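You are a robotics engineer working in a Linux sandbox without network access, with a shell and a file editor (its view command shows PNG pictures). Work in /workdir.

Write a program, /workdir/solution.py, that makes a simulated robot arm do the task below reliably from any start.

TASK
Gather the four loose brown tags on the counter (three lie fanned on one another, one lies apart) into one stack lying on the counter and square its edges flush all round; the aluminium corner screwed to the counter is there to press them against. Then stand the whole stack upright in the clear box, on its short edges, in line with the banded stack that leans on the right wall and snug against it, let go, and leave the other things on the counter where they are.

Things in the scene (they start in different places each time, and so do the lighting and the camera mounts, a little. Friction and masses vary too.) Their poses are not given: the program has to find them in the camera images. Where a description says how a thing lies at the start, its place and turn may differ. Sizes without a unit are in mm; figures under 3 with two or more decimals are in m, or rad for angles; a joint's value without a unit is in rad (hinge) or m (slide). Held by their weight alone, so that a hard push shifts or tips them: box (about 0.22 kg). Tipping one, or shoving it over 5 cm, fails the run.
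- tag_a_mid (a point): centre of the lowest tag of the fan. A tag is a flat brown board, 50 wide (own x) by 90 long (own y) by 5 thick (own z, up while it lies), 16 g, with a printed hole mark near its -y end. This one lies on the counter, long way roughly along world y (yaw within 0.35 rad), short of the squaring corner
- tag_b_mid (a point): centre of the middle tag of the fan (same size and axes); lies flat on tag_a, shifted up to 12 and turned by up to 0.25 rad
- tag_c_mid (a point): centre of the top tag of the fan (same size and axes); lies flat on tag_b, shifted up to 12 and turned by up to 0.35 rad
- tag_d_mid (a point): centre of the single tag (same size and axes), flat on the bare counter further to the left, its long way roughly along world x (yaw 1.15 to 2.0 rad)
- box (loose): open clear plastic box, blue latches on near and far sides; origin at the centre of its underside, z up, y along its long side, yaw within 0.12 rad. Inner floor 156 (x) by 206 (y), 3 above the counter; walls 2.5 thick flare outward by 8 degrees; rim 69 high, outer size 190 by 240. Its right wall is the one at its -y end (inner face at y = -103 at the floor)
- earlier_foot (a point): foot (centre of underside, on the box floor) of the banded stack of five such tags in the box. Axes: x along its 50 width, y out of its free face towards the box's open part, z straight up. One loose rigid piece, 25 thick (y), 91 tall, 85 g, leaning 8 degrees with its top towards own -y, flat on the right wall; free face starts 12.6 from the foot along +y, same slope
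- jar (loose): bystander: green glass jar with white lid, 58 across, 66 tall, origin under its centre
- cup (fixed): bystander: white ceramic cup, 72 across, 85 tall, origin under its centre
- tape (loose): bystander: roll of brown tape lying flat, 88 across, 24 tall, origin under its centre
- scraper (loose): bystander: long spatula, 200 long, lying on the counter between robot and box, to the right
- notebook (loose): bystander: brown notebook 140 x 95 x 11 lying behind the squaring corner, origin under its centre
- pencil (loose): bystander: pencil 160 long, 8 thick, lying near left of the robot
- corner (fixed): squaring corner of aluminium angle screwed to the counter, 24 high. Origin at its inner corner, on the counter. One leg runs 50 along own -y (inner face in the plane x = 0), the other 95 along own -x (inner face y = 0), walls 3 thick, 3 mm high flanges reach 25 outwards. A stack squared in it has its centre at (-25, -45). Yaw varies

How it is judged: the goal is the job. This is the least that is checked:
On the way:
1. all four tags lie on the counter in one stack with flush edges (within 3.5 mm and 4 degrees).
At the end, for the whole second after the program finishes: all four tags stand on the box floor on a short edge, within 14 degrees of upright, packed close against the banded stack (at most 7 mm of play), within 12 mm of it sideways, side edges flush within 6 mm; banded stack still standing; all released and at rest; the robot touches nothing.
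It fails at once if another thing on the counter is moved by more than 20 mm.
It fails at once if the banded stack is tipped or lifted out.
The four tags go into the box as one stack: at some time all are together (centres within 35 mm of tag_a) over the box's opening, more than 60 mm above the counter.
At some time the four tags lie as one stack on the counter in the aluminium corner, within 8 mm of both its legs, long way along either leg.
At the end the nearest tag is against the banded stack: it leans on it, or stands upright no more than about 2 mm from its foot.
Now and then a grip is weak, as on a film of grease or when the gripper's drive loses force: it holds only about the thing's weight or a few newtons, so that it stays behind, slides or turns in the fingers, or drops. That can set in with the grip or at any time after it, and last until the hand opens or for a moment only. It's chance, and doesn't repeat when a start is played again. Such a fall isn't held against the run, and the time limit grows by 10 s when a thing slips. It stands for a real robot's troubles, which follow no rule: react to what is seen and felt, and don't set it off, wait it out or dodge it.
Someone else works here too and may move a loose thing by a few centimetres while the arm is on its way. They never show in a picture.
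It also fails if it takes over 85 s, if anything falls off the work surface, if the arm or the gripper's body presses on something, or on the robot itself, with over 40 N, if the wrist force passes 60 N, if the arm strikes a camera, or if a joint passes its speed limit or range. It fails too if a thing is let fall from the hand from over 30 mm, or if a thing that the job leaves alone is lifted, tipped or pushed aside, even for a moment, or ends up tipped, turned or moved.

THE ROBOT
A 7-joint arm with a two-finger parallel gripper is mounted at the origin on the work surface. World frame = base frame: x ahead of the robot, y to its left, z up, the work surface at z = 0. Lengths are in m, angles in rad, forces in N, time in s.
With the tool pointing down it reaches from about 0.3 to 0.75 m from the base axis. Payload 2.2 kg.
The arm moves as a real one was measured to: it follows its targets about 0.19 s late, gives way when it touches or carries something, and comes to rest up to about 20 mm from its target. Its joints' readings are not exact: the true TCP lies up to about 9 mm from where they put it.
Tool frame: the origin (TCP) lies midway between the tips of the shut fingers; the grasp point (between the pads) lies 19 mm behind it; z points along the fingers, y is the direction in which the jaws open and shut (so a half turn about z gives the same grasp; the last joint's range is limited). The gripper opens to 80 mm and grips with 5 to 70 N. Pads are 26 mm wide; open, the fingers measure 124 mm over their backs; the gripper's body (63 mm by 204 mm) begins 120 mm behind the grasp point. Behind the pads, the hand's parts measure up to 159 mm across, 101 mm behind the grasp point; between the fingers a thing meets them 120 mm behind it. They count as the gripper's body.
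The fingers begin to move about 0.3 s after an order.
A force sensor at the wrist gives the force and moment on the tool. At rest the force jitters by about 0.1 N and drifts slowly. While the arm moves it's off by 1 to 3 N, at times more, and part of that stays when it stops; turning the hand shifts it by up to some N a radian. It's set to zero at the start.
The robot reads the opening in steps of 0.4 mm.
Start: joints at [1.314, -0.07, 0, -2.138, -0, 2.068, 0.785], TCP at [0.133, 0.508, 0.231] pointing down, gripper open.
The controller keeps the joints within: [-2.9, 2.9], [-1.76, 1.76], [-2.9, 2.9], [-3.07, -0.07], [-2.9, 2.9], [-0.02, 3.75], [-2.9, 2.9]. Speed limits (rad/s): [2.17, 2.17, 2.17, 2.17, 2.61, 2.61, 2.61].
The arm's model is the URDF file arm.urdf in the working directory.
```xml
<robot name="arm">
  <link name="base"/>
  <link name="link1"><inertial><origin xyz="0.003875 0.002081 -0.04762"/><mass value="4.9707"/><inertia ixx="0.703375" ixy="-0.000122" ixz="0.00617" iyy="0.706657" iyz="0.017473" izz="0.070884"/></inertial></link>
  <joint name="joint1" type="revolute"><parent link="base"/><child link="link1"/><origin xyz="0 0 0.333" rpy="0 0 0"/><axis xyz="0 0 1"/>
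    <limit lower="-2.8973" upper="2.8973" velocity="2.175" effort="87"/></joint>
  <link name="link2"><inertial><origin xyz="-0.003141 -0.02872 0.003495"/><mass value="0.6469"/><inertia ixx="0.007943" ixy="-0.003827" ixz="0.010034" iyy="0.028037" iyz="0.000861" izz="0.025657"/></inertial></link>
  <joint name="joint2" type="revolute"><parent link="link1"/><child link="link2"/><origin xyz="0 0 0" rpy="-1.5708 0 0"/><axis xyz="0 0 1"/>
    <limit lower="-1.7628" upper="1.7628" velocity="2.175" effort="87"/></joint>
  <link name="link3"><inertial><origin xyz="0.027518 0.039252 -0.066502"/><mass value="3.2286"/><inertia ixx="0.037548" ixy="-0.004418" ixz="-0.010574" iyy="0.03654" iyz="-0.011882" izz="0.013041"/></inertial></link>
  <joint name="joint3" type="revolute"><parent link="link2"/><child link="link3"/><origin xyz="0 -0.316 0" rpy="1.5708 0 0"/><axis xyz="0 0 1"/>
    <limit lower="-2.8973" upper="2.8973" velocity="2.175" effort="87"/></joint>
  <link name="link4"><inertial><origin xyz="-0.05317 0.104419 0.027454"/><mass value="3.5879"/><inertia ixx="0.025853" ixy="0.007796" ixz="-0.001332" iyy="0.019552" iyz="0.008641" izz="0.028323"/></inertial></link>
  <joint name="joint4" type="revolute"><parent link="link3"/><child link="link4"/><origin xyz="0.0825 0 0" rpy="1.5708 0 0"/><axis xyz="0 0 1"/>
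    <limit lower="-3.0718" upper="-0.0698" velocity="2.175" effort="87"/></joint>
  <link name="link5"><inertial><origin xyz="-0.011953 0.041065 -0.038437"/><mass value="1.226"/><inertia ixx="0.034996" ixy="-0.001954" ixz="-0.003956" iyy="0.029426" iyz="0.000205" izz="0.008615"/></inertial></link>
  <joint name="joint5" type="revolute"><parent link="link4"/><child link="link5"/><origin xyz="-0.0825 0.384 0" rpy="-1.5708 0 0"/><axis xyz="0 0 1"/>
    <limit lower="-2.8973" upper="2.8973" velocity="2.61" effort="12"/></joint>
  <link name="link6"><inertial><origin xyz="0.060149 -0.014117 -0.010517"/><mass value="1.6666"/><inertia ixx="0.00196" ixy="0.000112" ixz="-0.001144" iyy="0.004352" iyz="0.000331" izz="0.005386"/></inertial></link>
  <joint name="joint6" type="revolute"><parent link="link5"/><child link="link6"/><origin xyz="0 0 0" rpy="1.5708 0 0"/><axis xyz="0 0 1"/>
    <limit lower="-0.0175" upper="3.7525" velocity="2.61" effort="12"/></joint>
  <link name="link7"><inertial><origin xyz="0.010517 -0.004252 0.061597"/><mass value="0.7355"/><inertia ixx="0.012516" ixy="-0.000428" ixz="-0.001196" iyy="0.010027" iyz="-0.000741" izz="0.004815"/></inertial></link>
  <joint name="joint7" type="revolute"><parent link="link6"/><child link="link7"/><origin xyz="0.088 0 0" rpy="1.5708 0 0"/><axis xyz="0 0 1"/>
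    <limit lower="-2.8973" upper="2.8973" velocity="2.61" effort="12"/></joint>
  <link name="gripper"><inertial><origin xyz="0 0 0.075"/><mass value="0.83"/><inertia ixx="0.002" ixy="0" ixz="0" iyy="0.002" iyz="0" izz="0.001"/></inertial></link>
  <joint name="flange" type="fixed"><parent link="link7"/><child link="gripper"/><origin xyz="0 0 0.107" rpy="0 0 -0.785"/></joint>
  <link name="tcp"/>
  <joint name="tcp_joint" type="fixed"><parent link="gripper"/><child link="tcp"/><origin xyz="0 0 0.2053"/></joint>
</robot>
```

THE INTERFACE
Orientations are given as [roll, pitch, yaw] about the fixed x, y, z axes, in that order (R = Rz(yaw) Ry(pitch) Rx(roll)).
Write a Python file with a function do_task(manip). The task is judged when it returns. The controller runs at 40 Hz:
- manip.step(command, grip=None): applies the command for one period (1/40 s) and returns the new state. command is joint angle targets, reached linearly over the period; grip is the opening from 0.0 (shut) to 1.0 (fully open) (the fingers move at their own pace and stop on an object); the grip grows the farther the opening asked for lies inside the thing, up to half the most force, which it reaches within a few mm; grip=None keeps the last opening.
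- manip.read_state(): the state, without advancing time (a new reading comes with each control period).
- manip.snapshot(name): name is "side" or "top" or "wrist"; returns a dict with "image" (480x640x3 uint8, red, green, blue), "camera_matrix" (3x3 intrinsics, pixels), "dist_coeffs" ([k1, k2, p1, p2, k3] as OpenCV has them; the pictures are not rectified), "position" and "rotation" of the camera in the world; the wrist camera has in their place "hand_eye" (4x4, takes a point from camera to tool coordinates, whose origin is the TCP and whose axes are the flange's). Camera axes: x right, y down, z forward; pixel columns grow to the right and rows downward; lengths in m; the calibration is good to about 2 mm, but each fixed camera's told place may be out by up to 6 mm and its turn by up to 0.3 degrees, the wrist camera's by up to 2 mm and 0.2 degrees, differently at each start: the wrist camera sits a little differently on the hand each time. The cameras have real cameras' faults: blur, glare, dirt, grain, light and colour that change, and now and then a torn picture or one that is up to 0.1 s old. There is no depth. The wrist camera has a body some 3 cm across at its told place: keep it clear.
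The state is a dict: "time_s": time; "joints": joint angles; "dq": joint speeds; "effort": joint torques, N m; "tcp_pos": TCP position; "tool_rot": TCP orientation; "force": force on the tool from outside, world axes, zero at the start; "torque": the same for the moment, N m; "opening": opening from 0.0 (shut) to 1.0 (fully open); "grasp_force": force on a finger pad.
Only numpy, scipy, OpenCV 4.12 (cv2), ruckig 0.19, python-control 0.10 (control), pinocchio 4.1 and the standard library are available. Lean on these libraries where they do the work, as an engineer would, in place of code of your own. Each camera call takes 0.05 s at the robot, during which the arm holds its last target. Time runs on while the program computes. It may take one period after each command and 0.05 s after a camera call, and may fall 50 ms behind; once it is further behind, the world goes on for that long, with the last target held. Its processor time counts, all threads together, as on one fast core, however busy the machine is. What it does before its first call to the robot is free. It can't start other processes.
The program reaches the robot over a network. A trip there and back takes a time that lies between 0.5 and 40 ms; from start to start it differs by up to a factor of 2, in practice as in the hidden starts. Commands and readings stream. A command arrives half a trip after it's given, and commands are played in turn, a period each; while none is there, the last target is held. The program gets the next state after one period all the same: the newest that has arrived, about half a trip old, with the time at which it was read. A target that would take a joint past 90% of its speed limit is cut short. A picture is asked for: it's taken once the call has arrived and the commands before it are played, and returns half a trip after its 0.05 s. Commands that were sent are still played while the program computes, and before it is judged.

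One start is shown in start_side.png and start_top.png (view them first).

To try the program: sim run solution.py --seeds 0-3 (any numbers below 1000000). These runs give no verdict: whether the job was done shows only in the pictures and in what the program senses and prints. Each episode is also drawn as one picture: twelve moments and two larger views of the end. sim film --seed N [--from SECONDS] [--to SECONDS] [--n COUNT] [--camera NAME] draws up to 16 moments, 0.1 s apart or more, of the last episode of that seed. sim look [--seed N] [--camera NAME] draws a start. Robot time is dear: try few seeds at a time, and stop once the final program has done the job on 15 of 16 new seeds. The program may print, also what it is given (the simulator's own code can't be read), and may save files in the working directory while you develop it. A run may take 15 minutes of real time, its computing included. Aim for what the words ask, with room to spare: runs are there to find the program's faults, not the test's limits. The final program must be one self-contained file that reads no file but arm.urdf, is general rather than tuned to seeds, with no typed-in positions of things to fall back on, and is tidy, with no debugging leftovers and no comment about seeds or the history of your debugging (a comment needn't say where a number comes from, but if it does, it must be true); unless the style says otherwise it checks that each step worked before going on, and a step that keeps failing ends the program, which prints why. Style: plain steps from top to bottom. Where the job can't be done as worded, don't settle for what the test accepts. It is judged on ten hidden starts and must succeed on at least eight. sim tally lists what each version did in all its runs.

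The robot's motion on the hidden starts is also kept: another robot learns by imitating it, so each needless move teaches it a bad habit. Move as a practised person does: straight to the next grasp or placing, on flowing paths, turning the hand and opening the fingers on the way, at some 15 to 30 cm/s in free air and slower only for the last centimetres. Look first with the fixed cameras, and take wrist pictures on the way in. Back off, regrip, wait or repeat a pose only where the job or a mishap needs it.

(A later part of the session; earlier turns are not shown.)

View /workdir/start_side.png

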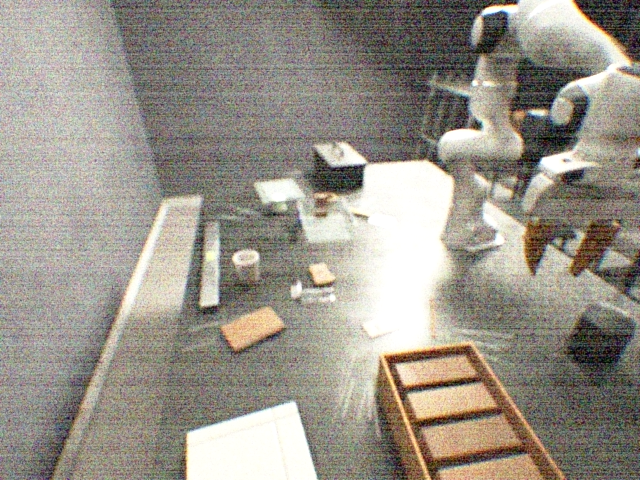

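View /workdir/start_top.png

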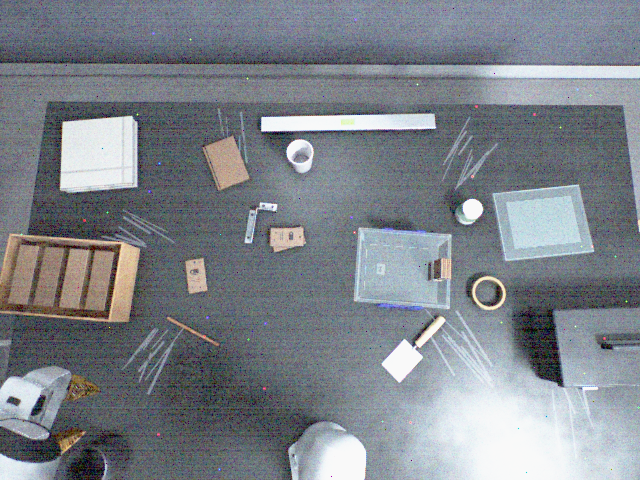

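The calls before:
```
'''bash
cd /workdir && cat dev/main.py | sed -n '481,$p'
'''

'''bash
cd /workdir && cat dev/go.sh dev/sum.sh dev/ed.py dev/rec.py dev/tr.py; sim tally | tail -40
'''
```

```text
class Survey:
    """What a picture from the top camera shows within the arm's reach."""

    def __init__(self, view):
        self.view = view
        self.plan = plan = Plan(view, (0.55, 0.08, 0.01), (0.72, 1.2), 0.003)
        warmth = brownness(cv2.medianBlur(plan.image, 3))
        coarse = cv2.resize(warmth, None, fx=1 / 6, fy=1 / 6, interpolation=cv2.INTER_AREA)
        ground = ndimage.median_filter(np.minimum(coarse, np.median(coarse) + 0.015), 13)
        warmth -= cv2.resize(ground, warmth.shape[::-1])
        self.warmth, broad = plan.blur(warmth, 0.004), plan.blur(warmth, 0.011)
        peaks = np.argwhere((broad == cv2.dilate(broad, np.ones((9, 9)))) & (broad > 0.025))
        taken = np.zeros(warmth.shape, bool)
        self.patches = []
        for peak in sorted(map(tuple, peaks), key=lambda peak: -broad[peak]):
            labels = cv2.connectedComponents((self.warmth > 0.55 * broad[peak]).astype(np.uint8), connectivity=4)[1]
            mask = labels == labels[peak]
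            if labels[peak] and mask.sum() > 80 and not taken[mask].any():
                taken |= mask
                self.patches.append(Patch(plan, mask, broad[peak]))

    def sharpened(self, patch):
        """The patch with its outline redrawn midway between its own colour and its surroundings'."""
        plan = Plan(self.view, patch.pose[:3], (0.18, 0.18), 0.001)
        rough = np.zeros(plan.image.shape[:2], np.uint8)
        cv2.fillConvexPoly(rough, cv2.convexHull(plan.cells(patch.points)), 1)
        outside = cv2.distanceTransform(1 - rough, cv2.DIST_L2, 3)
        colours = plan.blur(plan.image, 0.001)
        ground = np.median(colours[(outside > 5) & (outside < 12)], 0)
        step = np.median(colours[rough > 0], 0) - ground
        brown = brownness(plan.blur(plan.image, 0.002)) - brownness(ground) > 0.65 * patch.warmth
        mask = (((colours - ground) @ step > 0.45 * step @ step) & (outside < 5) | brown & (outside < 3)).astype(np.uint8)
        mask |= cv2.erode(rough, np.ones((9, 9)))
        return Patch(plan, cv2.morphologyEx(mask, cv2.MORPH_OPEN, np.ones((3, 3))), patch.warmth)

    def piles(self, scattered=False):
        """Single tags and piles of them, each with the pose of its uppermost tag."""
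        piles = []
        for patch in self.patches:
            if patch.is_neat():
                guess = self.view.search(TAG_EDGES, patch.pose, 0.012, np.arange(-0.3, 0.31, 0.1))
            elif scattered and 0.0035 < patch.area < 0.019 and patch.width > 0.04:
                guess = self.view.search(TAG_EDGES, patch.pose, patch.length / 2, np.arange(0, np.pi, 0.1), brown=True)
            else:
                continue
            top, match = self.view.fit(TAG_EDGES, guess, spans=(2, 2))
            if match > 0.7 and np.linalg.norm(patch.points - top[:3], axis=1).min() < 0.012:
                piles.append(self.sharpened(patch) if patch.is_neat() else patch)
                piles[-1].top, piles[-1].match = top, match
        return piles

    def bulky(self, warmth):
        """Points of brown things too large to be tags, such as a wooden tray."""
        _, labels, stats, _ = cv2.connectedComponentsWithStats((self.warmth > 0.6 * warmth).astype(np.uint8), connectivity=4)
        large = 1 + np.flatnonzero(stats[1:, cv2.CC_STAT_AREA] * self.plan.cell**2 > 0.02)
        return self.plan.points(np.isin(labels, large))

    def corner_by(self, pile):
        guess = np.r_[pile.pose[:2] + (0.07, 0.085), 0, 0]
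        guess = self.view.search(CORNER_EDGES, guess, 0.07, np.arange(-0.4, 0.41, 0.08))
        return self.view.fit(CORNER_EDGES, guess, spans=(2, 2))

    def cup_by(self, corner):
        """Points of the cup's rim if it stands close to the corner's open side."""
        guess = self.view.search(CUP_EDGES, moved(corner, 0.06, -0.12), 0.085, [0])
        cup, match = self.view.fit(CUP_EDGES, guess, spans=(2, 2))
        return place(cup, CUP_EDGES[:, 0]) if match > 0.62 else np.empty((0, 3))

    def box(self):
        """Poses of the box and of the banded stack's free face: a rim with a small brown patch at its right end."""
        best, found = 0, None
        for patch in self.patches:
            if patch.width > 0.03 and patch.length < 0.09:
                stack = self.view.on_plane(self.view.project(patch.pose[:3]), 0.07)
                guess = np.r_[stack[:2] + (0, 0.1), 0, 0]
                guess = self.view.search(RIM_EDGES, guess, 0.06, np.arange(-0.24, 0.25, 0.04))
                box, match = self.view.fit(RIM_EDGES, guess, spans=(2, 2))
                x, y, _ = local(box, stack)
                if abs(x) < 0.06 and abs(y + 0.095) < 0.02 and match > 0.4 and match * patch.warmth > best:
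                    best, found = match * patch.warmth, (box, moved(box, x, FACE_IN_BOX, BOX_FLOOR))
        return found


_DBG = []  #D
def N(arm, *a): print('%.2f' % arm.state['time_s'], *[np.round(x * 1e3, 1).tolist() if isinstance(x, np.ndarray) else round(x, 4) if isinstance(x, float) else x for x in a])  #D
def DB(view, *models): _DBG.append((view.image, view.clear, [view.project(place(p, e)).mean(1) for e, p in models]))  #D
# ---------------------------------------------------------------- steps

Grip = namedtuple("Grip", "hand opening ahead")     # ahead: how far the pile reaches in front of the hand


class Scene:
    """What is known of the counter, as the top camera places it."""

    def __init__(self):
        self.corner = self.box = self.face = None
        self.offset = np.zeros(4)   # from the top camera's pose of the corner to the arm's
        self.pile = None            # the pile on which the others are gathered
        self.grip = None            # how to take that pile
        self.strays = []
        self.lookalikes = []        # places of other things that pass for tags
        self.obstacles = None
        self.lay_down_at = None     # hand pose at which what is held could be put back

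    def in_corner(self, x, y, z=0.0):
        """The arm's hand pose at a point of the corner's frame, heading into the long leg."""
        return np.r_[moved(self.corner + self.offset, x, y, z), 0] + (0, 0, 0, np.pi / 2, 0)

    def from_corner(self, pose):
        """Where one of the arm's poses is in the corner's frame."""
        return local(self.corner + self.offset, pose[:3])

    def arm_grip(self, z):
        """The grip on the pile in the arm's own readings, z above the counter."""
        x, y, _ = local(self.corner, self.grip.hand[:3])
        return self.in_corner(x, y, z) + (0, 0, 0, self.grip.hand[3] - self.corner[3] - np.pi / 2, 0)


def pile_grip(pile, corner):
    """A grip across a pile's rear half, turned so that the pile is narrow there."""
    options = []
    for change in np.arange(-0.12, 0.13, 0.04):
        frame = np.r_[pile.pose[:3], heading(pile.pose[3], corner[3] + np.pi / 2) + change]
        x, y, _ = local(frame, pile.points).T
        along = np.partition(x, 60)[60] - 0.002 + TAIL_GRIP
        beside, ahead, _ = local(corner, place(frame, (along, 0, 0)))
        if beside > -0.058:
            along -= max(ahead - BESIDE_LEG + 0.003, 0)
        across = y[np.abs(x - along) < FINGER_HALF_WIDTH]
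        hand = np.r_[moved(frame, along, (across.min() + across.max()) / 2), 0]
        grip = Grip(hand, np.clip(np.ptp(across) + 0.014, NARROW, WIDE), x.max() - along)
        options.append((np.ptp(across) + 0.05 * abs(change), grip))
    return min(options, key=lambda option: option[0])[1]


def can_be_base(pile, scene):
    """A neat pile on the corner's open side, from where it can be slid in."""
    x, y, _ = local(scene.corner, pile.pose[:3])
    askew = heading(pile.pose[3] - scene.corner[3] - np.pi / 2, 0)
    return (pile.is_neat() and -0.16 < x < (-0.015 if y > -0.11 else 0.03) and -0.16 < y < -0.035 and abs(askew) < 0.8
            and np.linalg.norm(scene.obstacles - pile.pose[:3], axis=1).min() > 0.06)


def free_spot(scene):
    """The grip for a new pile on the corner's open side, as far as needed from other things."""
    taken = np.vstack([scene.obstacles] + [pile.points for pile in scene.strays])

    def room(spot):
        x, y, _ = local(moved(scene.corner, *spot), taken).T
        return min(np.maximum(np.abs(x) - 0.05, np.abs(y) - 0.055).min(), 0.01)

    spots = [(x, y) for x in (-0.075, -0.11, -0.15, -0.19) for y in (-0.075, -0.11, -0.15)]
    x, y = max(spots, key=room)
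    hand = np.r_[moved(scene.corner, x, y + TAIL_GRIP - TAG_L / 2), 0] + (0, 0, 0, np.pi / 2, 0)
    return Grip(hand, NARROW, TAG_L - TAIL_GRIP + 0.01)


def look_over_counter(arm, scene):
    """Find the tags, the corner, the box and tall things beside them with the top camera."""
    first = scene.corner is None
    survey = Survey(arm.top_view(2))
    piles = sorted(survey.piles(scattered=not first), key=lambda pile: -pile.match)
    DB(survey.view, *[(TAG_EDGES, p.top) for p in piles])  #D
    box = survey.box()
    require(box or not first, "the box with the banded stack is not seen")
    scene.box, scene.face = box or (scene.box, scene.face)
    if first:
        require(len(piles) >= 2, "the fan and the single tag are not both seen")
        corner, match = max(map(survey.corner_by, piles[:2]), key=lambda found: found[1])
        require(match > 0.7, "the squaring corner is not seen")
        scene.corner, piles = corner, piles[:2]
        scene.lookalikes = [patch.pose[:3] for patch in survey.patches
                            if min(np.linalg.norm((patch.pose - pile.pose)[:2]) for pile in piles) > 0.02]
    piles = [pile for pile in piles
             if pile.match > 0.9 or all(np.linalg.norm(pile.pose[:3] - at) > 0.025 for at in scene.lookalikes)]
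    require(piles, "no loose tags are seen")
    tall = [place(scene.box, RIM_EDGES[:, 0]), place(scene.face, FACE_EDGES[:, 0]), survey.bulky(piles[0].warmth),
            survey.cup_by(scene.corner)]
    scene.obstacles = np.vstack(tall) * (1, 1, 0)
    bases = [pile for pile in piles if can_be_base(pile, scene)]
    scene.pile = min(bases, key=lambda pile: np.linalg.norm((pile.pose - scene.corner)[:2]), default=None)
    scene.strays = [pile for pile in piles if pile is not scene.pile]
    scene.grip = pile_grip(scene.pile, scene.corner) if scene.pile else free_spot(scene)
    N(arm, 'survey', *scene.grip, 'line', working_line(scene), *[(p.top * 1e3).round().tolist() + [bool(p.is_neat()), round(float(p.match), 2)] for p in scene.strays], scene.corner, scene.face)  #D


def sight_corner(arm, scene, view, reach):
    """Tie the arm's readings to the top camera by the corner, as a wrist picture shows it."""
    guess = view.search(CORNER_EDGES, scene.corner + scene.offset, reach, (-0.04, 0, 0.04), 2)
    corner, match = view.fit(CORNER_EDGES, guess, 0.002)
    DB(view, (CORNER_EDGES, corner)); N(arm, 'corner', corner, match, corner - scene.corner)  #D
    if match > 0.55:
        scene.offset[[0, 1, 3]] = (corner - scene.corner)[[0, 1, 3]]
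    return match > 0.55


def grip_on(tag):
    return np.r_[moved(tag, TAIL_GRIP - TAG_L / 2), 0]


def crosswise(tag):
    """Hand pose at a tag's middle with the jaws along its length."""
    return np.r_[tag[:3], heading(tag[3] + np.pi / 2, np.pi / 2), 0]


def come_over(arm, tag, hand_at):
    """Bring the hand down towards a lying tag and find it with the wrist camera on the way."""
    if np.linalg.norm((hand_at(tag) - arm.goal())[:2]) > 0.08:
        arm.start(at_height(hand_at(tag), 0.12))
        arm.finish(early=0.6)
    arm.start(at_height(hand_at(tag), 0.05), 0.9)
    arm.finish(early=0.45)
    for _ in range(3):
        view = arm.wrist_view()
        guess = view.search(TAG_EDGES, tag, 0.055, np.arange(-0.45, 0.46, 0.075), 3)
        seen, match = view.fit(TAG_EDGES, guess, 0.008)
        DB(view, (TAG_EDGES, seen)); N(arm, 'tag', seen, match, 'top-wrist', seen - tag)  #D
        if match > 0.6:
            near = np.linalg.norm((seen - tag)[:2]) < 0.02
            tag = seen
            if near:
                return tag
            arm.start(at_height(hand_at(tag), 0.05))
        arm.finish(early=0.1)
    raise Mishap("the tag is not seen under the hand")


def room_needed(tag, obstacles, margin):
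    """How far along its own y a tag has to move for the fingers' mounts to clear tall things."""
    x, y, _ = local(grip_on(tag), obstacles).T
    reach = NARROW / 2 + FINGER_MOUNT + margin
    y = y[(np.abs(x) < FINGER_HALF_WIDTH + margin) & (np.abs(y) < reach)]
    if len(y) == 0:
        return 0.0
    nearest = y[np.abs(y).argmin()]
    return nearest - np.sign(nearest) * (reach + 0.01)


def sweep_clear(arm, tag, distance):
    """Push a tag sideways, out from beside something tall, with the fingers' narrow side."""
    arm.open(PUSHING)
    tag = come_over(arm, tag, crosswise)
    way = np.sign(distance) * turn(tag[3])[:, 1]
    behind = crosswise(tag) - np.r_[way * (TAG_W / 2 + FINGER_HALF_WIDTH + 0.004), 0, 0]
    behind[4] = -0.12 * way @ turn(behind[3])[:, 0]
    arm.start(at_height(behind, arm.goal()[2] - 0.02), 0.7)
    arm.wait(0.4)
    arm.start(moved(behind, z=0.003), 0.6)
    arm.touch_down(0.025)
    arm.start(arm.goal() + np.r_[way * (abs(distance) + 0.005), 0, 0], 0.7)
    arm.finish(early=0.15)
    arm.start(at_height(arm.goal() - np.r_[way * 0.003, 0, 0], 0.06), 0.7)
    arm.wait(0.3)
    arm.open(NARROW)
    tag = moved(tag, 0, distance)
    arm.start(at_height(grip_on(tag), 0.08))
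    arm.finish(early=0.6)
    return tag


def pick_up(arm, scene, stray):
    """Grip the uppermost tag across its rear half. Gives the hand's pose and the tag's."""
    tag = np.r_[stray.top[:2], TAG_T, heading(stray.top[3], 0.6)]
    distance = room_needed(tag, scene.obstacles, 0.005)
    if not distance:
        arm.open(NARROW)
        expected, tag = tag, come_over(arm, tag, grip_on)
        if np.linalg.norm((tag - expected)[:2]) > 0.012:
            distance = room_needed(tag, scene.obstacles, 0.008)
    if distance:
        N(arm, 'sweep', distance)  #D
        tag = come_over(arm, sweep_clear(arm, tag, distance), grip_on)
    arm.start(moved(grip_on(tag), z=0.002), 0.7)
    arm.touch_down(0.03)
    arm.open(FIRM)
    if scene.pile:
        for pile in Survey(arm.top_view()).piles():
            if np.linalg.norm((pile.pose - scene.pile.pose)[:2]) < 0.06 and can_be_base(pile, scene):
                scene.grip = pile_grip(pile, scene.corner)
    arm.wait_for_grip()
    hand = scene.lay_down_at = arm.pose()
    count = max(1, int((tag[2] - hand[2] + 0.0005) / TAG_T))
    N(arm, 'gripped', hand, 'vis', tag[2] - hand[2], count, arm.gap(), arm.state['grasp_force'], scene.grip.hand)  #D
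    return hand, moved(hand[:4], TAG_L / 2 - TAIL_GRIP, 0, count * TAG_T)


def lay_on_pile(arm, scene, hand, tag):
    """Carry what is in the hand to the pile, set it on top and let go."""
    scene.offset[2] = scene.offset[2] or hand[2]
    past_box = hand[1] < scene.grip.hand[1]
    height = 0.115 if past_box else 0.07
    arm.start(moved(arm.goal(), z=height), 1.0 if past_box else 0.8)
    arm.wait(0.6 if past_box else 0.25)
    arm.start(scene.arm_grip(height))
    arm.finish(early=0.5)
    arm.start(scene.arm_grip(0.045), 0.7)
    arm.wait(0.45)
    for _ in range(2):
        view = arm.wrist_view()
        seen, match = view.held(hand, tag, tag[2] - hand[2])
        N(arm, 'held', local(tag, seen[:3]), seen[3] - tag[3], match)  #D
        level = match > 0.6 and abs(seen[2] - tag[2]) < 0.008
        if level and (sight_corner(arm, scene, view, 0.025) or not scene.pile):
            break
        arm.finish()
    else:
        raise Mishap("the corner is not seen from the hand" if level else "the tag has turned in the fingers")
    arm.start(scene.arm_grip(0.021), 0.55)
    top = arm.touch_down(0.03)
    N(arm, 'pile top', top - hand[2])  #D
    arm.open(scene.grip.opening)
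    arm.wait_for_gap(scene.grip.opening - 0.008)


def come_over_pile(arm, scene):
    """Bring the open, empty hand to just above the pile."""
    arm.open(scene.grip.opening)
    arm.start(scene.arm_grip(0.11))
    arm.finish(early=0.6)
    arm.start(scene.arm_grip(0.05), 0.9)
    arm.wait(0.6)
    sight_corner(arm, scene, arm.wrist_view(), 0.025)
    arm.start(scene.arm_grip(0.026), 0.55)
    arm.finish(early=0.3)


def rise(arm):
    arm.start(at_height(arm.goal(), max(arm.goal()[2], 0.15)))
    arm.finish(early=0.45)


def step_aside(arm):
    """Take the hand up and out of the top camera's way."""
    rise(arm)
    arm.start(arm.home)
    arm.finish(early=0.3)


def gather(arm, scene):
    """Lay every stray tag on the pile. Ends with the open hand just above the pile."""
    if not scene.strays:
        come_over_pile(arm, scene)
    for _ in range(6):
        if not scene.strays:
            return
        stray = scene.strays.pop(0)
        lay_on_pile(arm, scene, *pick_up(arm, scene, stray))
        if not stray.is_neat():
            step_aside(arm)
            look_over_counter(arm, scene)
            if not scene.strays:
                come_over_pile(arm, scene)
        elif scene.strays:
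            rise(arm)
    raise Mishap("the tags will not come together")


def working_line(scene):
    """The x of the corner's frame at which to square: at the short leg, unless something tall is in the way."""
    x, y, _ = local(scene.corner, scene.obstacles).T
    beside = (x > -0.04) & (y > -0.16) & (y < -0.045)
    room = x[beside].min(initial=1.0) - (NARROW / 2 + FINGER_MOUNT + 0.005)
    return -TAG_W / 2 if room > -TAG_W / 2 - 0.001 else np.clip(room, -0.068, -TAG_W / 2 - 0.008)


def slide_to_corner(arm, scene, line):
    """Squeeze the pile's sides in line, slide it up to the corner and let go."""
    arm.start(scene.arm_grip(0.005), 0.5)
    floor = arm.touch_down(0.016)
    N(arm, 'floor', floor - scene.offset[2])  #D
    require(not scene.offset[2] or floor < scene.offset[2] + 0.0035, "a finger did not get down beside the pile")
    scene.offset[2] = floor
    arm.open(FIRM)
    arm.wait_for_grip()
    N(arm, 'squeezed', arm.gap(), arm.state['grasp_force'])  #D
    scene.lay_down_at = arm.pose()
    x, y, _ = scene.from_corner(arm.pose())
    arm.start(moved(arm.goal(), z=0.0015), 0.3)
    if x > -0.035 and y < -0.11:
        arm.start(scene.in_corner(-0.035, y, 0.0015))
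        arm.finish(early=0.25)
    y = min(max(y, -scene.grip.ahead - 0.008), BESIDE_LEG - 0.003)
    arm.start(scene.in_corner(line - 0.002, y, 0.0015), max(0.9, 9 * abs(x - line)))
    arm.finish(early=0.25)
    arm.open(NARROW - 0.004)
    arm.finish(early=0.05)
    sight_corner(arm, scene, arm.wrist_view(), 0.01)
    arm.wait_for_gap(TAG_W + 0.002)


def push_ends_flush(arm, scene, line, rear):
    """Go round behind the pile and push all its tags up to the long leg."""
    flush = -TAG_L - FINGER_HALF_WIDTH
    arm.start(scene.in_corner(line - 0.001, rear - FINGER_HALF_WIDTH - 0.006, 0.0007), 0.75)
    arm.finish(early=0.45)
    arm.open(PUSHING)
    arm.wait_for_gap(PUSHING + 0.008)
    arm.start(scene.in_corner(line, flush - 0.004, 0.0007), 0.7)
    felt = arm.creep(0.02 * turn(arm.goal()[3])[:, 0], 0.012, 3.5)
    reached = scene.from_corner(arm.pose())[1]
    N(arm, 'pushed', felt, reached - flush)  #D
    require(felt and -0.012 < reached - flush < 0.006, "the tags do not reach the corner's long leg")
    arm.start(moved(arm.goal(), -0.004), 0.3)


def pinch_sides_flush(arm, scene, line):
    """Pinch the stack lightly and press it on the long leg. True if no tag was far askew.

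    An askew tag wedges between the pads and raises their force. Rubbing the stack
    to and fro on the leg twists it free.
    """
    arm.open(NARROW + 0.004)
    DB(arm.wrist_view())  #D
    arm.wait_for_gap(NARROW - 0.003)
    arm.start(scene.in_corner(line - 0.001, BESIDE_LEG - 0.013), 0.55)
    arm.wait(0.2)
    arm.open(LIGHT)
    arm.wait_for_gap(TAG_W + 0.002)
    arm.start(scene.in_corner(line, BESIDE_LEG), 0.6)
    arm.wait(0.25)
    far_askew = arm.state["grasp_force"] > 6.5
    N(arm, 'pinch', arm.gap(), arm.state['grasp_force'])  #D
    arm.finish(early=-0.05)
    for rubs in range(4):
        N(arm, 'pressed', scene.from_corner(arm.pose()), arm.state['force'] / 1e3, arm.gap(), arm.state['grasp_force'])  #D
        if arm.state["grasp_force"] < 3.3 and arm.gap() < TAG_W - 0.0003:
            break
        if rubs == 3:
            far_askew = True
            break
        for x, duration in ((line - 0.015, 0.6), (line + 0.002, 0.65)):
            arm.start(scene.in_corner(x, BESIDE_LEG), duration)
            arm.finish(early=0.15)
        arm.wait(0.1)
    arm.start(scene.in_corner(line, scene.from_corner(arm.pose())[1] + 0.001), 0.3)
    return not far_askew


def seat_in_corner(arm, scene, line):
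    """Slide a stack squared further along the long leg into the corner, let go, and bring it out again."""
    arm.open(FIRM)
    arm.wait_for_grip()
    y = scene.from_corner(arm.pose())[1]
    arm.start(scene.in_corner(-TAG_W / 2, y - 0.0015, 0.001), 0.8)
    arm.finish(early=0.3)
    arm.start(scene.in_corner(-TAG_W / 2, y + 0.001), 0.4)
    arm.open(TAG_W + 0.004)
    arm.wait_for_gap(TAG_W + 0.003)
    DB(arm.wrist_view())  #D
    arm.open(FIRM)
    arm.wait_for_grip()
    arm.start(scene.in_corner(line - 0.001, y - 0.001, 0.001), 0.8)
    arm.finish(early=0.25)


def square_up(arm, scene):
    """Make the pile one flush stack in the corner. Ends with the fingers open beside its free end."""
    line = working_line(scene)
    slide_to_corner(arm, scene, line)
    rear = scene.from_corner(arm.pose())[1] - TAIL_GRIP
    for _ in range(3):
        push_ends_flush(arm, scene, line, rear)
        if pinch_sides_flush(arm, scene, line):
            break
        arm.open(NARROW - 0.004)
        arm.wait_for_gap(TAG_W + 0.002)
        rear = -TAG_L - 0.006
    else:
        raise Mishap("a tag stays askew in the stack")
    if line < -TAG_W / 2:
        seat_in_corner(arm, scene, line)
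    arm.open(NARROW)
    DB(arm.wrist_view())  #D
    arm.wait_for_gap(TAG_W + 0.003)
    return line


def grip_stack(arm, scene, line):
    """Take the squared stack by its free end with the hand tilted. Gives the hand's pose and the top tag's."""
    lift = TIP_CORNER * np.sin(GRIP_TILT)
    arm.start(scene.in_corner(line - 0.001, BESIDE_LEG - 0.003, lift + 0.003) + (0, 0, 0, 0, GRIP_TILT))
    arm.finish(early=0.25)
    height = arm.touch_down(0.012)
    N(arm, 'tilt floor', height - lift - scene.offset[2])  #D
    require(height < scene.offset[2] + lift + 0.0022, "a finger did not get down beside the stack")
    arm.open(FIRM)
    view = arm.wrist_view()
    expected = scene.in_corner(line, -TAG_L / 2 - 0.003, STACK_T)[:4]
    top, match = view.fit(TAG_EDGES, view.search(TAG_EDGES, expected, 0.01, [0], 2, brown=True), 0.002)
    DB(view, (TAG_EDGES, top)); N(arm, 'stack', local(expected, top[:3]), top[3] - expected[3], match)  #D
    arm.wait_for_grip()
    N(arm, 'gripped', arm.gap(), arm.state['grasp_force'])  #D
    scene.lay_down_at = moved(arm.pose(), -0.03, line + 0.09)
    return arm.pose(), expected


def upright(hand, top, face, away, up):
    """Hand pose that holds the stack leaning like the face, its foot away from and above the face's."""
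    pose = np.r_[0, 0, 0, face[3] + np.pi / 2, hand[4] - np.pi / 2 + LEAN]
    foot = (place(top, (TAG_L / 2, 0, -STACK_T)) - hand[:3]) @ hand_rotation(hand)
    pose[:3] = place(face, (0, away, up)) - hand_rotation(pose) @ foot
    return pose


def carry_to_box(arm, scene, hand, top):
    """Swing the stack upright over the box. Gives its top tag, the banded face and the line of sight to it."""
    face = scene.face + scene.offset * (0, 0, 1, 1)
    above = upright(hand, top, face, 0.048, 0.105)
    arm.start(at_height(moved(arm.goal(), -0.008, 0.006), above[2]), 1.3)
    arm.wait(0.4)
    arm.start(above)
    arm.finish(early=0.1)
    for next_try in (0.0, 0.03, -0.06, 0.03):
        view = arm.wrist_view()
        held, match = view.held(hand, top, STACK_T)
        N(arm, 'held', local(top, held[:3]), held[3] - top[3], match, arm.gap(), arm.state['grasp_force'])  #D
        level = match > 0.6 and abs(held[2] - top[2]) < 0.006
        require(level or not next_try, "the stack has turned in the fingers")
        guess = view.search(np.vstack([FOOT_EDGES, BAND_EDGES]), face, 0.05, np.arange(-0.16, 0.17, 0.08), 2, brown=True)
        seen, match = view.fit(FOOT_EDGES, guess)
        DB(view, (FOOT_EDGES, seen), (BAND_EDGES, seen)); N(arm, 'face', seen, match, seen - face)  #D
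        if level and match > 0.8 and np.linalg.norm((seen - face)[:2]) < 0.022:
            return held, seen, seen[:3] - view.position
        face = seen if match > 0.8 else moved(face, 0, next_try)
        arm.start(upright(hand, top, face, 0.048, 0.105))
        arm.finish()
    raise Mishap("the banded stack is not seen from the hand")


def stand_in_box(arm, hand, top, face, sight_line):
    """Set the stack on the box's floor, slide it snug, let go and check how it stands."""
    arm.start(upright(hand, top, face, 0.008, 0.008), 1.1)
    if arm.creep((0, 0, -0.022), 0.014, 3.2):
        # The floor's true height tells where along the line of sight the banded stack's foot is.
        error = arm.goal()[2] + 0.0008 - upright(hand, top, face, 0, 0)[2]
        N(arm, 'box floor', error)  #D
        face = face + np.r_[sight_line * error / sight_line[2], 0]
    arm.start(upright(hand, top, face, -0.0003, 0.0007), 0.6)
    arm.finish(early=0.2)
    arm.open(NARROW)
    arm.wait_for_gap(NARROW - 0.005)
    N(arm, 'let go', local(face, arm.pose()[:3] - upright(hand, top, face, 0, 0)[:3] + face[:3]))  #D
    arm.start(upright(hand, top, face, 0.035, 0.05))
    arm.finish()
    expected = moved(face, 0, STACK_T / np.cos(LEAN))
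    for _ in range(2):
        view = arm.wrist_view()
        seen, match = view.fit(FACE_EDGES, view.search(FACE_EDGES, expected, 0.007, [0], 2))
        DB(view, (FACE_EDGES, seen)); N(arm, 'end', local(expected, seen[:3]), seen[3] - face[3], match)  #D
        DB(arm.top_view())  #D
        if match > 0.55 and np.linalg.norm(seen[:2] - expected[:2]) < 0.007:
            return
    raise Mishap("the tags do not stand against the banded stack")


def lay_down(arm, scene):
    """Put back what is in the hand, drawing it backwards so that a dangling tag comes to lie flat."""
    rise(arm)
    arm.start(moved(scene.lay_down_at, 0.03, 0, 0.13))
    arm.finish(early=0.4)
    arm.start(moved(scene.lay_down_at, 0.03, 0, 0.07), 0.8)
    arm.finish(early=0.3)
    arm.open(GENTLE)
    arm.start(moved(scene.lay_down_at, 0, 0, 0.003), 1.6)
    arm.finish()


def recover(arm, scene):
    """Empty the hand safely and get it out of the way."""
    arm.drift = None
    if arm.holding and arm.pose()[2] > scene.lay_down_at[2] + 0.025:
        try:
            lay_down(arm, scene)
        except Mishap as mishap:
            print(f"While laying the tags down: {mishap}")
    arm.guarded = False
    arm.start(at_height(arm.pose(), arm.pose()[2] + 0.002), 0.5)
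    arm.open(max(NARROW, arm.gap()))
    arm.wait_until(lambda: arm.gap() > NARROW - 0.005)
    step_aside(arm)
    arm.guarded = True


def do_task(manip):
    arm, scene = Arm(manip), Scene()
    for _ in range(ATTEMPTS):
        try:
            look_over_counter(arm, scene)
            gather(arm, scene)
            line = square_up(arm, scene)
            hand, top = grip_stack(arm, scene, line)
            top, face, sight_line = carry_to_box(arm, scene, hand, top)
            stand_in_box(arm, hand, top, face, sight_line)
            print("The stack stands in the box.")
            return
        except Mishap as mishap:
            print(f"At {arm.state['time_s']:.1f} s: {mishap}.")
            DB(arm.wrist_view())  #D
            recover(arm, scene)
    print(f"Gave up after {ATTEMPTS} attempts.")
```

```text
#!/bin/bash
cd /workdir; cat ${2:-solution.py} dev/rec.py > dev/run.py; sim run dev/run.py --seeds $1 > dev/out.txt; cat dev/out.txt
grep -E '^seed [0-9]+:|LOG' dev/out.txt | awk '/^seed/{s=$2} /LOG/{print s,$2}' | tr -d : >> data/index.txt
grep -vE "drawn|LOG|printed|^[0-9]+ run" dev/out.txt | sed 's/  peaks (forces smoothed over 0.04 s; joint_speed as a share of its limit)//' | cut -c1-190
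s=open('/workdir/dev/main.py').read()
def rep(a,b):
    global s
    assert s.count(a)>=1,a
    s=s.replace(a,b)
def between(a,b,new):
    global s
    i=s.index(a); j=s.index(b,i) if b else len(s); s=s[:i]+new+s[j:]
def save(): open('/workdir/dev/main.py','w').write(s)

# ---- development recorder (appended to the program under test) ----
import pickle as _pk, time as _tm, traceback as _tb
class _Rec:
    def __init__(s,m): s.m=m; s.log=[]; s.pics=[]; s.grip=1.0
    def step(s,c,grip=None):
        st=s.m.step(c,grip)
        if grip is not None: s.grip=grip
        s.log.append((np.array(c),s.grip,st)); return st
    def read_state(s): return s.m.read_state()
    def snapshot(s,n):
        a=s.m.read_state(); d=s.m.snapshot(n); s.pics.append((n,d,a,s.m.read_state(),len(s.log))); return d
_inner=do_task
def do_task(m):
    r=_Rec(m)
    try: _inner(r)
    except Exception: print(_tb.format_exc())
    finally:
        import os
        f='/workdir/data/r%07d_%s.pkl'%(int(_tm.time()%1e7),os.urandom(2).hex())
        _pk.dump((r.log,r.pics,globals().get('_DBG')),open(f,'wb')); print('LOG',f)
import sys;sys.path.insert(0,'dev');sys.path.insert(0,'.')
from dbg import load
import numpy as np,matplotlib; matplotlib.use('Agg'); import matplotlib.pyplot as plt
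seeds=sys.argv[1].split(',')
f,ax=plt.subplots(4,len(seeds),figsize=(20,13),squeeze=False,sharex='col')
for k,s in enumerate(seeds):
    log,pics,_=load(s); S=[l[2] for l in log]; g=lambda n:np.array([x[n] for x in S]); t=g('time_s')
    m=(t>float(sys.argv[2]))&(t<float(sys.argv[3])) if len(sys.argv)>2 else t>-1
    p=g('tcp_pos'); v=np.gradient(p,t,axis=0)
    ax[0,k].plot(t[m],p[m,2]*1e3); ax[0,k].set_title(s); ax[1,k].plot(t[m],v[m]); ax[1,k].plot(t[m],np.linalg.norm(v[m],axis=1),'k'); ax[2,k].plot(t[m],g('force')[m]); ax[3,k].plot(t[m],g('opening')[m]*80,t[m],g('grasp_force')[m],t[m],np.array([l[1] for l in log])[m]*80)
    for a in ax[:,k]: a.grid()
plt.tight_layout();plt.savefig('pics/p.png')
versions 1-1: 4 runs
version 2, dev/run.py: 1 runs, on seeds 0; peak wrist force 12 N, highest fall 0 mm, largest shift of a thing to be left alone 0 mm
version 3, dev/run.py: 1 runs, on seeds 0; peak wrist force 9 N, highest fall 1 mm, largest shift of a thing to be left alone 0 mm
version 4, dev/run.py: 1 runs, on seeds 0; peak wrist force 10 N, highest fall 0 mm, largest shift of a thing to be left alone 0 mm
version 5, dev/run.py: 24 runs, on seeds 0-23; peak wrist force 0 N, highest fall 0 mm, largest shift of a thing to be left alone 0 mm
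version 6, dev/run.py: 2 runs, on seeds 0-1; peak wrist force 27 N, highest fall 1 mm, largest shift of a thing to be left alone 0 mm
version 7, dev/run.py: 1 runs, on seeds 0; peak wrist force 4 N, highest fall 0 mm, largest shift of a thing to be left alone 0 mm
version 8, dev/run.py: 4 runs, on seeds 0-3; peak wrist force 24 N, highest fall 1 mm, largest shift of a thing to be left alone 0 mm
version 9, dev/run.py: 4 runs, on seeds 0-3; peak wrist force 21 N, highest fall 0 mm, largest shift of a thing to be left alone 0 mm
version 10, dev/run.py: 4 runs, on seeds 0,4-6; peak wrist force 14 N, highest fall 2 mm, largest shift of a thing to be left alone 0 mm
version 11, dev/run.py: 36 runs, on seeds 24-59; peak wrist force 0 N, highest fall 0 mm, largest shift of a thing to be left alone 0 mm
version 12, dev/run.py: 4 runs, on seeds 6,10,17,26; peak wrist force 10 N, highest fall 1 mm, largest shift of a thing to be left alone 0 mm
version 13, dev/run.py: 4 runs, on seeds 10,17-18,26; peak wrist force 12 N, highest fall 0 mm, largest shift of a thing to be left alone 0 mm
The program as it stands hasn't run.
```

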